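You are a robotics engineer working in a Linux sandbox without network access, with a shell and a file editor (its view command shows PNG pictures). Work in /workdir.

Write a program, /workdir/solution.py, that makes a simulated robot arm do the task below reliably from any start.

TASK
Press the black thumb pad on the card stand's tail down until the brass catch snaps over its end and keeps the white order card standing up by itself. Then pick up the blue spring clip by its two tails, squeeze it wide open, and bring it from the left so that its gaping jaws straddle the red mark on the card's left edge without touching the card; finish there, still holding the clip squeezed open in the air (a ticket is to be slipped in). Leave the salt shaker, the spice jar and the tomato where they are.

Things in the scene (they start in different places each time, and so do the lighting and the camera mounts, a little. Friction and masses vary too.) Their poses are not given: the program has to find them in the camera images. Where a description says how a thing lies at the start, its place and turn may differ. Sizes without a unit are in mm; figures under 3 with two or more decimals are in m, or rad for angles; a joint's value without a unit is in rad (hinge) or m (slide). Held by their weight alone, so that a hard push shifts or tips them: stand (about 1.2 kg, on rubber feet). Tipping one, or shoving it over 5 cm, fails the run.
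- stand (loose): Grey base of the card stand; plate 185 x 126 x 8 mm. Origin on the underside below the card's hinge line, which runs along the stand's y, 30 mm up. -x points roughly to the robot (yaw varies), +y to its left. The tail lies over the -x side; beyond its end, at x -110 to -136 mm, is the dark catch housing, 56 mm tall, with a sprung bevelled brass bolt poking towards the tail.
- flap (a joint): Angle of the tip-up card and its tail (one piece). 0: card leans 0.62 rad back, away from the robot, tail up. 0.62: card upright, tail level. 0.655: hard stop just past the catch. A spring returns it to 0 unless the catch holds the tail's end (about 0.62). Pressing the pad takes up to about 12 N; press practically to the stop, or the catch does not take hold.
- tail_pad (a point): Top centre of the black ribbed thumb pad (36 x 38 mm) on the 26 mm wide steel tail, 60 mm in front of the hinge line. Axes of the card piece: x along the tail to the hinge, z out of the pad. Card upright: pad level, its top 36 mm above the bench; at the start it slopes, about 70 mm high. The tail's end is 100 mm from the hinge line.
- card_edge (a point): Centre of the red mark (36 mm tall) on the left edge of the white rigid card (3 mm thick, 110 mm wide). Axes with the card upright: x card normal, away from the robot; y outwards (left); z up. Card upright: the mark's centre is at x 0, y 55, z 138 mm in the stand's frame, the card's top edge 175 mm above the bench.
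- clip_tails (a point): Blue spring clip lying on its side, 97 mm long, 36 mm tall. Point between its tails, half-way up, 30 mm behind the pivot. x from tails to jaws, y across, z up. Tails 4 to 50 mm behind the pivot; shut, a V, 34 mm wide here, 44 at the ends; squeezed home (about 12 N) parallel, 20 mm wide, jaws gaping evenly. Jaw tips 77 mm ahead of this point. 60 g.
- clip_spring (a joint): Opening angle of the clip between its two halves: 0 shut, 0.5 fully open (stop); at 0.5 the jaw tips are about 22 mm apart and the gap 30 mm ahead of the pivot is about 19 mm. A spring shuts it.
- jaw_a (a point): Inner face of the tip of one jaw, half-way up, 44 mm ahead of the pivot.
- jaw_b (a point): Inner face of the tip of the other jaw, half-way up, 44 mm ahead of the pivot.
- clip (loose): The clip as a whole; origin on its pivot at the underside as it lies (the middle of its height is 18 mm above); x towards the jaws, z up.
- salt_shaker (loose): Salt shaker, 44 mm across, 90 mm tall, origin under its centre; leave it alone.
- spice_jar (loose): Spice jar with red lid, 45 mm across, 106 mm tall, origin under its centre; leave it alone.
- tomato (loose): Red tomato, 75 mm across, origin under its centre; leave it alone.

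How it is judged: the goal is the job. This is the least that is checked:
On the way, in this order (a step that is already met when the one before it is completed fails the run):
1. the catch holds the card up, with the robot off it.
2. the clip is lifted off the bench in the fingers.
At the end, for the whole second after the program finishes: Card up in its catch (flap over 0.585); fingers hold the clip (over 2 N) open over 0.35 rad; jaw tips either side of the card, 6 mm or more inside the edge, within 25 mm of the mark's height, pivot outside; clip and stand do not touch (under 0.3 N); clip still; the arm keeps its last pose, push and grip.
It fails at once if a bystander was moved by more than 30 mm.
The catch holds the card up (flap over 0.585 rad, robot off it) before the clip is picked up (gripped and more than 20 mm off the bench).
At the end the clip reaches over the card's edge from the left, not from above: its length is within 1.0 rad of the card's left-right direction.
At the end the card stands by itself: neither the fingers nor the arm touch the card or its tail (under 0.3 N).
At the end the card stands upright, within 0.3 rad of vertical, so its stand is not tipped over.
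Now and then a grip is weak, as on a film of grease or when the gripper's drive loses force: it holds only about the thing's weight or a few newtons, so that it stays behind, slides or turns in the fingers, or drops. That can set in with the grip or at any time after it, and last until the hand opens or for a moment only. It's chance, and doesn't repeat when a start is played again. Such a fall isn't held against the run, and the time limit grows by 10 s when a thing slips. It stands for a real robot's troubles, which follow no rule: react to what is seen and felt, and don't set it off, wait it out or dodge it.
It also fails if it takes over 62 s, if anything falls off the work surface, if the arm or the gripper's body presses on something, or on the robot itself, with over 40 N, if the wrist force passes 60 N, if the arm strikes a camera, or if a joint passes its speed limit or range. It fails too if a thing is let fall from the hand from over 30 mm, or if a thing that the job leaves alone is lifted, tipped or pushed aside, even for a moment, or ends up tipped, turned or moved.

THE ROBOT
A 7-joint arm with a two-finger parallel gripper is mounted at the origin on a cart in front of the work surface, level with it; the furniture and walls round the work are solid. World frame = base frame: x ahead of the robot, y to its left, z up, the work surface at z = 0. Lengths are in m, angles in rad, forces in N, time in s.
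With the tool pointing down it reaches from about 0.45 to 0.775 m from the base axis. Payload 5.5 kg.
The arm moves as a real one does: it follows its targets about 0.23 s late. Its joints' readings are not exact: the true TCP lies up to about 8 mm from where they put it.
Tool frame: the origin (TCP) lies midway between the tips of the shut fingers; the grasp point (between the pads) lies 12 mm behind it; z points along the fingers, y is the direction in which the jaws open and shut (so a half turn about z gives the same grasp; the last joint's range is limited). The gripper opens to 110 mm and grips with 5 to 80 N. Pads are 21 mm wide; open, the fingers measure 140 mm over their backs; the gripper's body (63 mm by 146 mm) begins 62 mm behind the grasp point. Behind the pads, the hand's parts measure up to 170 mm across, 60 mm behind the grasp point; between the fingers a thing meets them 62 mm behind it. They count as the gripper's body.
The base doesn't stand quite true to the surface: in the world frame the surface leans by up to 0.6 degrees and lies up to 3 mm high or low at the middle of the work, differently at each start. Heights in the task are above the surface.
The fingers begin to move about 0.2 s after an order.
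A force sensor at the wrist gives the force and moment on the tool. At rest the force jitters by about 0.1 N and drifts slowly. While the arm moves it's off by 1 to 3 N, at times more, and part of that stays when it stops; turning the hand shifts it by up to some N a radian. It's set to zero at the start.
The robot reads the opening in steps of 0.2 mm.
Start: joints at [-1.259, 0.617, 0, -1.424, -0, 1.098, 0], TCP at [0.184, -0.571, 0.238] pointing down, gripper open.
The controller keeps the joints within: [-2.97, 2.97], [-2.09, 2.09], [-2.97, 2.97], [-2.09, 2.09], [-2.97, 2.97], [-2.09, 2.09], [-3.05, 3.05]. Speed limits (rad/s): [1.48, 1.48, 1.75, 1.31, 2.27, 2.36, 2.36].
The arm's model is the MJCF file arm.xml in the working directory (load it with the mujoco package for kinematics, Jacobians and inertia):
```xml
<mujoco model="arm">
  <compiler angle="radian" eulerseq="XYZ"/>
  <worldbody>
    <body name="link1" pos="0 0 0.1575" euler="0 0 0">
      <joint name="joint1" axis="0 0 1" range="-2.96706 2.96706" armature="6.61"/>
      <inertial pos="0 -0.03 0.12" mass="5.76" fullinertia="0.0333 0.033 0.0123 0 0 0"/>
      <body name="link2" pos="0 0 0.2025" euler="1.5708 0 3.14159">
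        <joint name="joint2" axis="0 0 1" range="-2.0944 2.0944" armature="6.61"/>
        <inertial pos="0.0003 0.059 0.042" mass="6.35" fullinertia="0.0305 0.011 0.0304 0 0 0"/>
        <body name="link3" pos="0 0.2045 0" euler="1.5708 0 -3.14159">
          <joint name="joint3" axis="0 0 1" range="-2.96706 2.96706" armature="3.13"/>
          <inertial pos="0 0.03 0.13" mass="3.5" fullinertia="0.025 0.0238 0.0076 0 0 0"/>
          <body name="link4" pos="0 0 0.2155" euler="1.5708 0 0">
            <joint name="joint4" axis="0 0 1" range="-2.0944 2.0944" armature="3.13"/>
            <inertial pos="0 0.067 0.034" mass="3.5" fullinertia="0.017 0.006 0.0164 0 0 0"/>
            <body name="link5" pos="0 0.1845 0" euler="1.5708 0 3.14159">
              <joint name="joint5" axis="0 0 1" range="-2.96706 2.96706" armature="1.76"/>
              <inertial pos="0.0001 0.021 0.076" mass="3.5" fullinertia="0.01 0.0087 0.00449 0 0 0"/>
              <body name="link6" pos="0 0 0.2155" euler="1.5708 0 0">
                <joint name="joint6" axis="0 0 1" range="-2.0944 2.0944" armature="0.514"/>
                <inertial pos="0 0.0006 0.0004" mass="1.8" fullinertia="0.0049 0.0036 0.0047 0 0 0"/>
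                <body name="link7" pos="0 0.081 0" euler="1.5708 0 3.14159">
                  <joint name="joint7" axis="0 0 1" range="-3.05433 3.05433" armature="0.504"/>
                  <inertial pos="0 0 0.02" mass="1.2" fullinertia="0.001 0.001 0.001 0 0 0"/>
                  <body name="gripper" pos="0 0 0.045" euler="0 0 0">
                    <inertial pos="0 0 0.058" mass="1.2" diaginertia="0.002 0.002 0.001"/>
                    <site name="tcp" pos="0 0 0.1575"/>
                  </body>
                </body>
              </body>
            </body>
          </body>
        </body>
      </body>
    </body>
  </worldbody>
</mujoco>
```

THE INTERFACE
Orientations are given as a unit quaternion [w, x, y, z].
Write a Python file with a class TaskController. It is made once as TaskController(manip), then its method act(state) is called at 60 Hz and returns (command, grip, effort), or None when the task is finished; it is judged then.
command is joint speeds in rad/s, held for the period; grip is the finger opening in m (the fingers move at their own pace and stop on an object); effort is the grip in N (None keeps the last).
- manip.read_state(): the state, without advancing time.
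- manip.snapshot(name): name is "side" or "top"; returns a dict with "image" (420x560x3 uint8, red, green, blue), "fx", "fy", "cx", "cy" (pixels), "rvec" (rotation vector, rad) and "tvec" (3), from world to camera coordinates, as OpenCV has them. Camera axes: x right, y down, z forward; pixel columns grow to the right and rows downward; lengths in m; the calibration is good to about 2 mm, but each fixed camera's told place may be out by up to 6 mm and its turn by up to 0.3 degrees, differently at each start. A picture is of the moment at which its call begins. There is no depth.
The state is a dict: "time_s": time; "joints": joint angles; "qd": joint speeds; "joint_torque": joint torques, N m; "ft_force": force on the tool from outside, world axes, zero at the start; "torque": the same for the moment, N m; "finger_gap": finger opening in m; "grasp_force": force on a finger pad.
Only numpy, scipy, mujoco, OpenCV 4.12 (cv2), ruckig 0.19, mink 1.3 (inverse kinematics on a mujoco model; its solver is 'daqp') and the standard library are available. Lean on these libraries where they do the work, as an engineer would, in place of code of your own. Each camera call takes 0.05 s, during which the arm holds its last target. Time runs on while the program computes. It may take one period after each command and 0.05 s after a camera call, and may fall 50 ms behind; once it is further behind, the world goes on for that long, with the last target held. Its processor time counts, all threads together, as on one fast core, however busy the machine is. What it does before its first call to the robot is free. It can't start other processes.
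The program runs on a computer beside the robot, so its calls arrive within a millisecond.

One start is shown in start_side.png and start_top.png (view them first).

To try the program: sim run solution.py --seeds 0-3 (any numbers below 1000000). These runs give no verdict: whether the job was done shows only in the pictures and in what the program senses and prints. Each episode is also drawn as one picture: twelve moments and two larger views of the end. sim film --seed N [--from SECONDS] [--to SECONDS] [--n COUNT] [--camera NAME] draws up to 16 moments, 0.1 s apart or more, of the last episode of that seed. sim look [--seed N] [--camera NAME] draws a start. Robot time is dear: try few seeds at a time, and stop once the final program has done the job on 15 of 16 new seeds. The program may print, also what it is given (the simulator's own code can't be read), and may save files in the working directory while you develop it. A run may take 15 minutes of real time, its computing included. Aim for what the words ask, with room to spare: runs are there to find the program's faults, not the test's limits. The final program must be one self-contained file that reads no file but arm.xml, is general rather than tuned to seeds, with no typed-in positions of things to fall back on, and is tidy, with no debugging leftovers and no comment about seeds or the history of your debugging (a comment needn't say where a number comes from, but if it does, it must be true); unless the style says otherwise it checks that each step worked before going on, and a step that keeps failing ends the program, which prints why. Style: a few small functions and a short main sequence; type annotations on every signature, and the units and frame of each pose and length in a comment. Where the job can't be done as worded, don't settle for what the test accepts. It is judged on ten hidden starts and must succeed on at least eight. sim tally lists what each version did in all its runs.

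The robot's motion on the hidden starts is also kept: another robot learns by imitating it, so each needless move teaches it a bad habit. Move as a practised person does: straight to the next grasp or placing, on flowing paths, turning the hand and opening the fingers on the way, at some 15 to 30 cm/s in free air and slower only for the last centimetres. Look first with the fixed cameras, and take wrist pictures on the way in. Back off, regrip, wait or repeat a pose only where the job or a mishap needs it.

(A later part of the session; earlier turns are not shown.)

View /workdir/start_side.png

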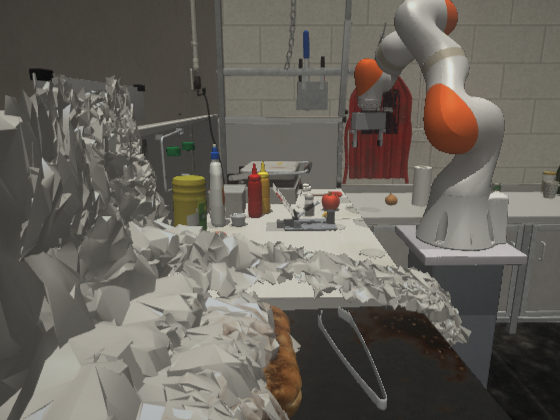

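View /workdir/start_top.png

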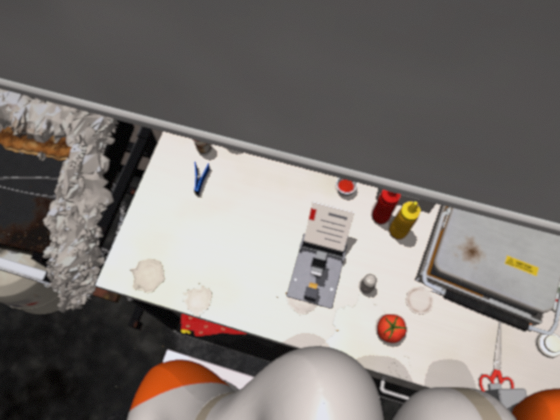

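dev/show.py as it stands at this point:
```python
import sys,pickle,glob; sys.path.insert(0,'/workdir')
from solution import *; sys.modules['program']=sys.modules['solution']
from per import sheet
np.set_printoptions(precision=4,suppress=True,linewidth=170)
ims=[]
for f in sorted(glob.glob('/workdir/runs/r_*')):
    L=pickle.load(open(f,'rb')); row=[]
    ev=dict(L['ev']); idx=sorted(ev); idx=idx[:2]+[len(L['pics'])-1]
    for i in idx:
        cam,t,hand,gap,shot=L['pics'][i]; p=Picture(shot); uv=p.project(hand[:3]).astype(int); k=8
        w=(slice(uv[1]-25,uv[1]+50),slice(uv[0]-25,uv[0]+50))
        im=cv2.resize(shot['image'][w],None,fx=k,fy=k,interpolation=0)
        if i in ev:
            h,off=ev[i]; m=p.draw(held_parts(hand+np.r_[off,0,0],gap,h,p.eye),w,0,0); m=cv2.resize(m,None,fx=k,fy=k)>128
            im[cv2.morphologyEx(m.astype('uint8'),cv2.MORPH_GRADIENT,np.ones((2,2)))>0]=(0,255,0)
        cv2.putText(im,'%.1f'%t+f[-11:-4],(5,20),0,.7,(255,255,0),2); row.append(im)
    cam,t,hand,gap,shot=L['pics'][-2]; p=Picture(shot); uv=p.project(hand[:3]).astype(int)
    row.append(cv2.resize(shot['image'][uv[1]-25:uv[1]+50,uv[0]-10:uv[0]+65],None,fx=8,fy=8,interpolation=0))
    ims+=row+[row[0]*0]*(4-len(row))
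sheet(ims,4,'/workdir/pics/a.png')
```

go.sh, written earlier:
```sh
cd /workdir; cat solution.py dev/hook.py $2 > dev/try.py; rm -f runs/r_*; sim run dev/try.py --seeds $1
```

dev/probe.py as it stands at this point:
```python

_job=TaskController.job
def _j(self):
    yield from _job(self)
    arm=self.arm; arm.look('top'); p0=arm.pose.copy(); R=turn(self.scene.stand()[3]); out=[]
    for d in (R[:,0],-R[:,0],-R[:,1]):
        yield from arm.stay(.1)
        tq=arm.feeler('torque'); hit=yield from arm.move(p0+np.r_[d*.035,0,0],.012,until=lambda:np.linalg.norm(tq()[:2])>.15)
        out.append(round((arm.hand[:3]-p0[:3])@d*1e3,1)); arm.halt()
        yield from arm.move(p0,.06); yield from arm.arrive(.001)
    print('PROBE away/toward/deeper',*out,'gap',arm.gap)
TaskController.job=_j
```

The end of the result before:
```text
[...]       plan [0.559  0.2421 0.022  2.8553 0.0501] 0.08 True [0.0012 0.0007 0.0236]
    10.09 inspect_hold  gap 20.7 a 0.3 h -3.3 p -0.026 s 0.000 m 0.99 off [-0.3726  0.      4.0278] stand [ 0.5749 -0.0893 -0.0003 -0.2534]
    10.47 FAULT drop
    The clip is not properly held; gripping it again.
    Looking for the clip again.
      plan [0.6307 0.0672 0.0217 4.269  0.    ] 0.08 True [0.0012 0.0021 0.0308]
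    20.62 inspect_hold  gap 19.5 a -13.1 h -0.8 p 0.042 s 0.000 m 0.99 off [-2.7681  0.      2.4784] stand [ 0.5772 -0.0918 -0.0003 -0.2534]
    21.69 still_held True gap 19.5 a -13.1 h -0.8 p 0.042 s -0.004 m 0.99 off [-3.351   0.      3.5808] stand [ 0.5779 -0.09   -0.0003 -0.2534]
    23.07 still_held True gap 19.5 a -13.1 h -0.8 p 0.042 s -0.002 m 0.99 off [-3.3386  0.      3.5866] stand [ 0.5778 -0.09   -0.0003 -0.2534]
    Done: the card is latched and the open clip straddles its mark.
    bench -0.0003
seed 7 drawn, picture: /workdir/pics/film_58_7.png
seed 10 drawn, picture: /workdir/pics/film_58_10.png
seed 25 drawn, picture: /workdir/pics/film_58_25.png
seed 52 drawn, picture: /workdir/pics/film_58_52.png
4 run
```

```bash
cd /workdir/dev; export OMP_NUM_THREADS=1 OPENBLAS_NUM_THREADS=1; sed -i 's/for d in (R\[:,0\],-R\[:,0\],-R\[:,1\])/for d in (-R[:,1],)/; s#away/toward/deeper#deeper#' probe.py; sh go.sh 41,29,67,69,65,21,1 dev/probe.py | grep -v "^ *fit"; python show.py
```

```text
seed 41: ran (16.04 s, 0.54 s of it while the program computed)
  peaks (forces smoothed over 0.04 s; joint_speed as a share of its limit): {'wrist_N': 27.48, 'joint_speed': 0.84}
  printed:
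    0.05 survey  [ 0.5976 -0.004   0.0002  0.1592] [ 0.5973  0.0366 -0.      0.1599]
      plan [0.6654 0.2215 0.022  3.3841 0.35  ] 0.08 True [0.0013 0.0006 0.0158]
    9.89 inspect_hold  gap 20.0 a -8.7 h -5.3 p -0.319 s 0.001 m 0.99 off [-2.0654  0.     10.2692] stand [0.6007 0.037  0.0021 0.1592]
    10.99 still_held True gap 20.0 a -8.7 h -5.3 p -0.319 s -0.077 m 0.99 off [-1.6739  0.     11.4284] stand [0.6004 0.039  0.0021 0.1592]
    12.41 still_held True gap 20.0 a -8.7 h -5.3 p -0.319 s -0.062 m 0.99 off [-1.6788  0.     10.9597] stand [0.6003 0.0382 0.0021 0.1592]
    Done: the card is latched and the open clip straddles its mark.
    PROBE deeper 13.5 gap 0.019992
    bench 0.0021
seed 29: ran (18.32 s, 0.49 s of it while the program computed)
  peaks (forces smoothed over 0.04 s; joint_speed as a share of its limit): {'wrist_N': 29.36, 'joint_speed': 0.84}
  printed:
    0.05 survey  [ 0.539  -0.1693  0.0001  0.2328] [ 0.5328 -0.1952 -0.      0.2335]
      plan [0.5703 0.3545 0.022  2.8874 0.1167] 0.105 False [0.0034 0.015  0.2429]
    11.09 inspect_hold  gap 20.7 a -7.2 h -9.8 p -0.077 s 0.001 m 0.99 off [ 3.6755  0.     -6.4545] stand [ 0.534  -0.1884  0.0033  0.2328]
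    12.43 still_held True gap 20.7 a -7.2 h -9.8 p -0.077 s -0.106 m 0.99 off [-0.0359  0.     -6.4288] stand [ 0.5377 -0.1883  0.0033  0.2328]
    13.91 still_held True gap 20.7 a -7.2 h -9.8 p -0.077 s -0.119 m 0.99 off [ 0.1623  0.     -6.3997] stand [ 0.5375 -0.1883  0.0033  0.2328]
    Done: the card is latched and the open clip straddles its mark.
    PROBE deeper 21.3 gap 0.020706000000000002
    bench 0.0033
seed 67: ran (26.56 s, 0.78 s of it while the program computed)
  peaks (forces smoothed over 0.04 s; joint_speed as a share of its limit): {'wrist_N': 37.01, 'joint_speed': 0.85}
  printed:
    0.05 survey  [ 0.5859 -0.1415 -0.0005  0.0055] None
      plan [0.6103 0.1482 0.022  3.4029 0.35  ] 0.105 False [0.0143 0.0421 0.5281]
    The clip was not between the fingers; searching on.
      plan [0.61   0.0931 0.0209 3.1837 0.35  ] 0.105 False [0.012  0.0199 0.4175]
    14.82 inspect_hold  gap 24.8 a -27.9 h -2.0 p -0.327 s 0.000 m 0.99 off None stand [ 0.5859 -0.1415 -0.0011  0.0055]
    The clip is not properly held; gripping it again.
    19.74 inspect_hold  gap 20.5 a -0.6 h -0.9 p 0.027 s 0.000 m 0.99 off [-5.2623  0.     -2.5451] stand [ 0.5908 -0.1523 -0.0011  0.0055]
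    20.84 still_held True gap 20.5 a -0.6 h -0.9 p 0.027 s -0.087 m 0.99 off [-6.9781  0.     -0.9763] stand [ 0.5927 -0.1468 -0.0011  0.0055]
    22.24 still_held True gap 20.5 a -0.6 h -0.9 p 0.027 s -0.076 m 0.99 off [-8.1235  0.     -0.0208] stand [ 0.5939 -0.1435 -0.0011  0.0055]
    Done: the card is latched and the open clip straddles its mark.
    PROBE deeper 20.3 gap 0.020468
    bench -0.0011
seed 69: ran (31.35 s, 0.93 s of it while the program computed)
  peaks (forces smoothed over 0.04 s; joint_speed as a share of its limit): {'wrist_N': 27.7, 'joint_speed': 0.68}
  printed:
    0.05 survey  [ 0.6    -0.0221 -0.004  -0.1131] None
      plan [0.4549 0.2421 0.022  2.9294 0.    ] 0.105 False [0.0129 0.0144 0.5462]
    The clip was not between the fingers; searching on.
      plan [0.4125 0.2474 0.0211 3.7992 0.    ] 0.105 False [0.0212 0.0279 1.0005]
    14.74 inspect_hold  gap 11.9 a -51.5 h -23.6 p 0.097 s 0.003 m 0.95 off None stand [ 0.6    -0.0221 -0.0009 -0.1131]
    The clip is not properly held; gripping it again.
    19.97 inspect_hold  gap 20.0 a -15.8 h -2.1 p 0.002 s 0.000 m 0.98 off None stand [ 0.6    -0.0221 -0.0009 -0.1131]
    The clip is not properly held; gripping it again.
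    24.53 inspect_hold  gap 19.5 a -3.4 h -2.6 p 0.010 s 0.001 m 0.98 off [ 6.235   0.     -4.7557] stand [ 0.5936 -0.0271 -0.0009 -0.1131]
    25.53 still_held True gap 19.5 a -3.4 h -2.6 p 0.010 s 0.003 m 0.98 off [ 5.3038  0.     -4.075 ] stand [ 0.5946 -0.025  -0.0009 -0.1131]
    26.92 still_held True gap 19.5 a -3.4 h -2.6 p 0.010 s 0.002 m 0.98 off [ 4.7909  0.     -3.9696] stand [ 0.5951 -0.0247 -0.0009 -0.1131]
    Done: the card is latched and the open clip straddles its mark.
    PROBE deeper 21.5 gap 0.019516000000000002
    bench -0.0009
seed 65: ran (17.65 s, 0.65 s of it while the program computed)
  peaks (forces smoothed over 0.04 s; joint_speed as a share of its limit): {'wrist_N': 30.02, 'joint_speed': 0.8}
  printed:
    0.05 survey  [ 0.4713 -0.1224  0.0051 -0.1401] [ 0.4753 -0.1272 -0.0002 -0.1395]
      plan [0.5592 0.2541 0.022  2.8076 0.0506] 0.105 False [0.0039 0.0116 0.2131]
    11.05 inspect_hold  gap 19.8 a -3.7 h -5.2 p -0.035 s 0.000 m 0.99 off [-2.2193  0.      5.7578] stand [ 0.4733 -0.1243 -0.0004 -0.1401]
    12.03 still_held True gap 19.8 a -3.7 h -5.2 p -0.035 s -0.035 m 0.99 off [-3.739   0.      7.5408] stand [ 0.4751 -0.1213 -0.0004 -0.1401]
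    13.38 still_held True gap 19.8 a -3.7 h -5.2 p -0.035 s -0.030 m 0.99 off [-3.7804  0.      8.0527] stand [ 0.4753 -0.1205 -0.0004 -0.1401]
    Done: the card is latched and the open clip straddles its mark.
    PROBE deeper 19.7 gap 0.019754
    bench -0.0004
seed 21: ran (23.11 s, 0.76 s of it while the program computed)
  peaks (forces smoothed over 0.04 s; joint_speed as a share of its limit): {'wrist_N': 32.16, 'joint_speed': 0.84}
  printed:
    0.05 survey  [ 0.4884 -0.0852  0.0009 -0.0132] [ 0.4985 -0.0877  0.0001 -0.0132]
      plan [0.6075 0.2212 0.022  3.125  0.3351] 0.105 False [0.042  0.0529 0.4725]
    10.63 inspect_hold  gap 22.1 a -36.4 h -6.1 p -0.328 s 0.000 m 0.98 off None stand [ 0.4934 -0.0872  0.0035 -0.0132]
    The clip is not properly held; gripping it again.
    15.89 inspect_hold  gap 20.7 a 0.6 h -6.0 p 0.017 s 0.000 m 0.99 off [-3.4663  0.     -2.1844] stand [ 0.4918 -0.0858  0.0035 -0.0132]
    16.93 still_held True gap 20.7 a 0.6 h -6.0 p 0.017 s -0.097 m 0.99 off [-3.758   0.     -0.1259] stand [ 0.4925 -0.082   0.0035 -0.0132]
    18.36 still_held True gap 20.7 a 0.6 h -6.0 p 0.017 s -0.087 m 0.99 off [-4.8656  0.      0.9877] stand [ 0.4939 -0.08    0.0035 -0.0132]
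    Done: the card is latched and the open clip straddles its mark.
    PROBE deeper 24.5 gap 0.020706000000000002
    bench 0.0035
seed 1: ran (16.84 s, 0.33 s of it while the program computed)
  peaks (forces smoothed over 0.04 s; joint_speed as a share of its limit): {'wrist_N': 25.21, 'joint_speed': 0.65}
  printed:
    0.05 survey  [ 0.6418  0.0782 -0.0002  0.2139] [0.6377 0.0855 0.     0.214 ]
      plan [0.52   0.2046 0.022  2.7654 0.    ] 0.08 True [0.0011 0.001  0.027 ]
    10.11 inspect_hold  gap 19.8 a -8.3 h -3.6 p -0.010 s 0.001 m 0.99 off [0.8584 0.     2.1224] stand [ 0.6409  0.0852 -0.      0.2139]
    11.22 still_held True gap 19.8 a -8.3 h -3.6 p -0.010 s 0.024 m 0.99 off [1.6185 0.     3.7553] stand [ 0.6401  0.0876 -0.      0.2139]
    12.61 still_held True gap 19.8 a -8.3 h -3.6 p -0.010 s 0.022 m 0.99 off [0.6646 0.     3.4749] stand [ 0.6411  0.0872 -0.      0.2139]
    Done: the card is latched and the open clip straddles its mark.
    PROBE deeper 19.5 gap 0.019754
    bench -0.0000
seed 1 drawn, picture: /workdir/pics/film_65_1.png
seed 21 drawn, picture: /workdir/pics/film_65_21.png
seed 29 drawn, picture: /workdir/pics/film_65_29.png
seed 41 drawn, picture: /workdir/pics/film_65_41.png
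seed 65 drawn, picture: /workdir/pics/film_65_65.png
seed 67 drawn, picture: /workdir/pics/film_65_67.png
seed 69 drawn, picture: /workdir/pics/film_65_69.png
7 run
```

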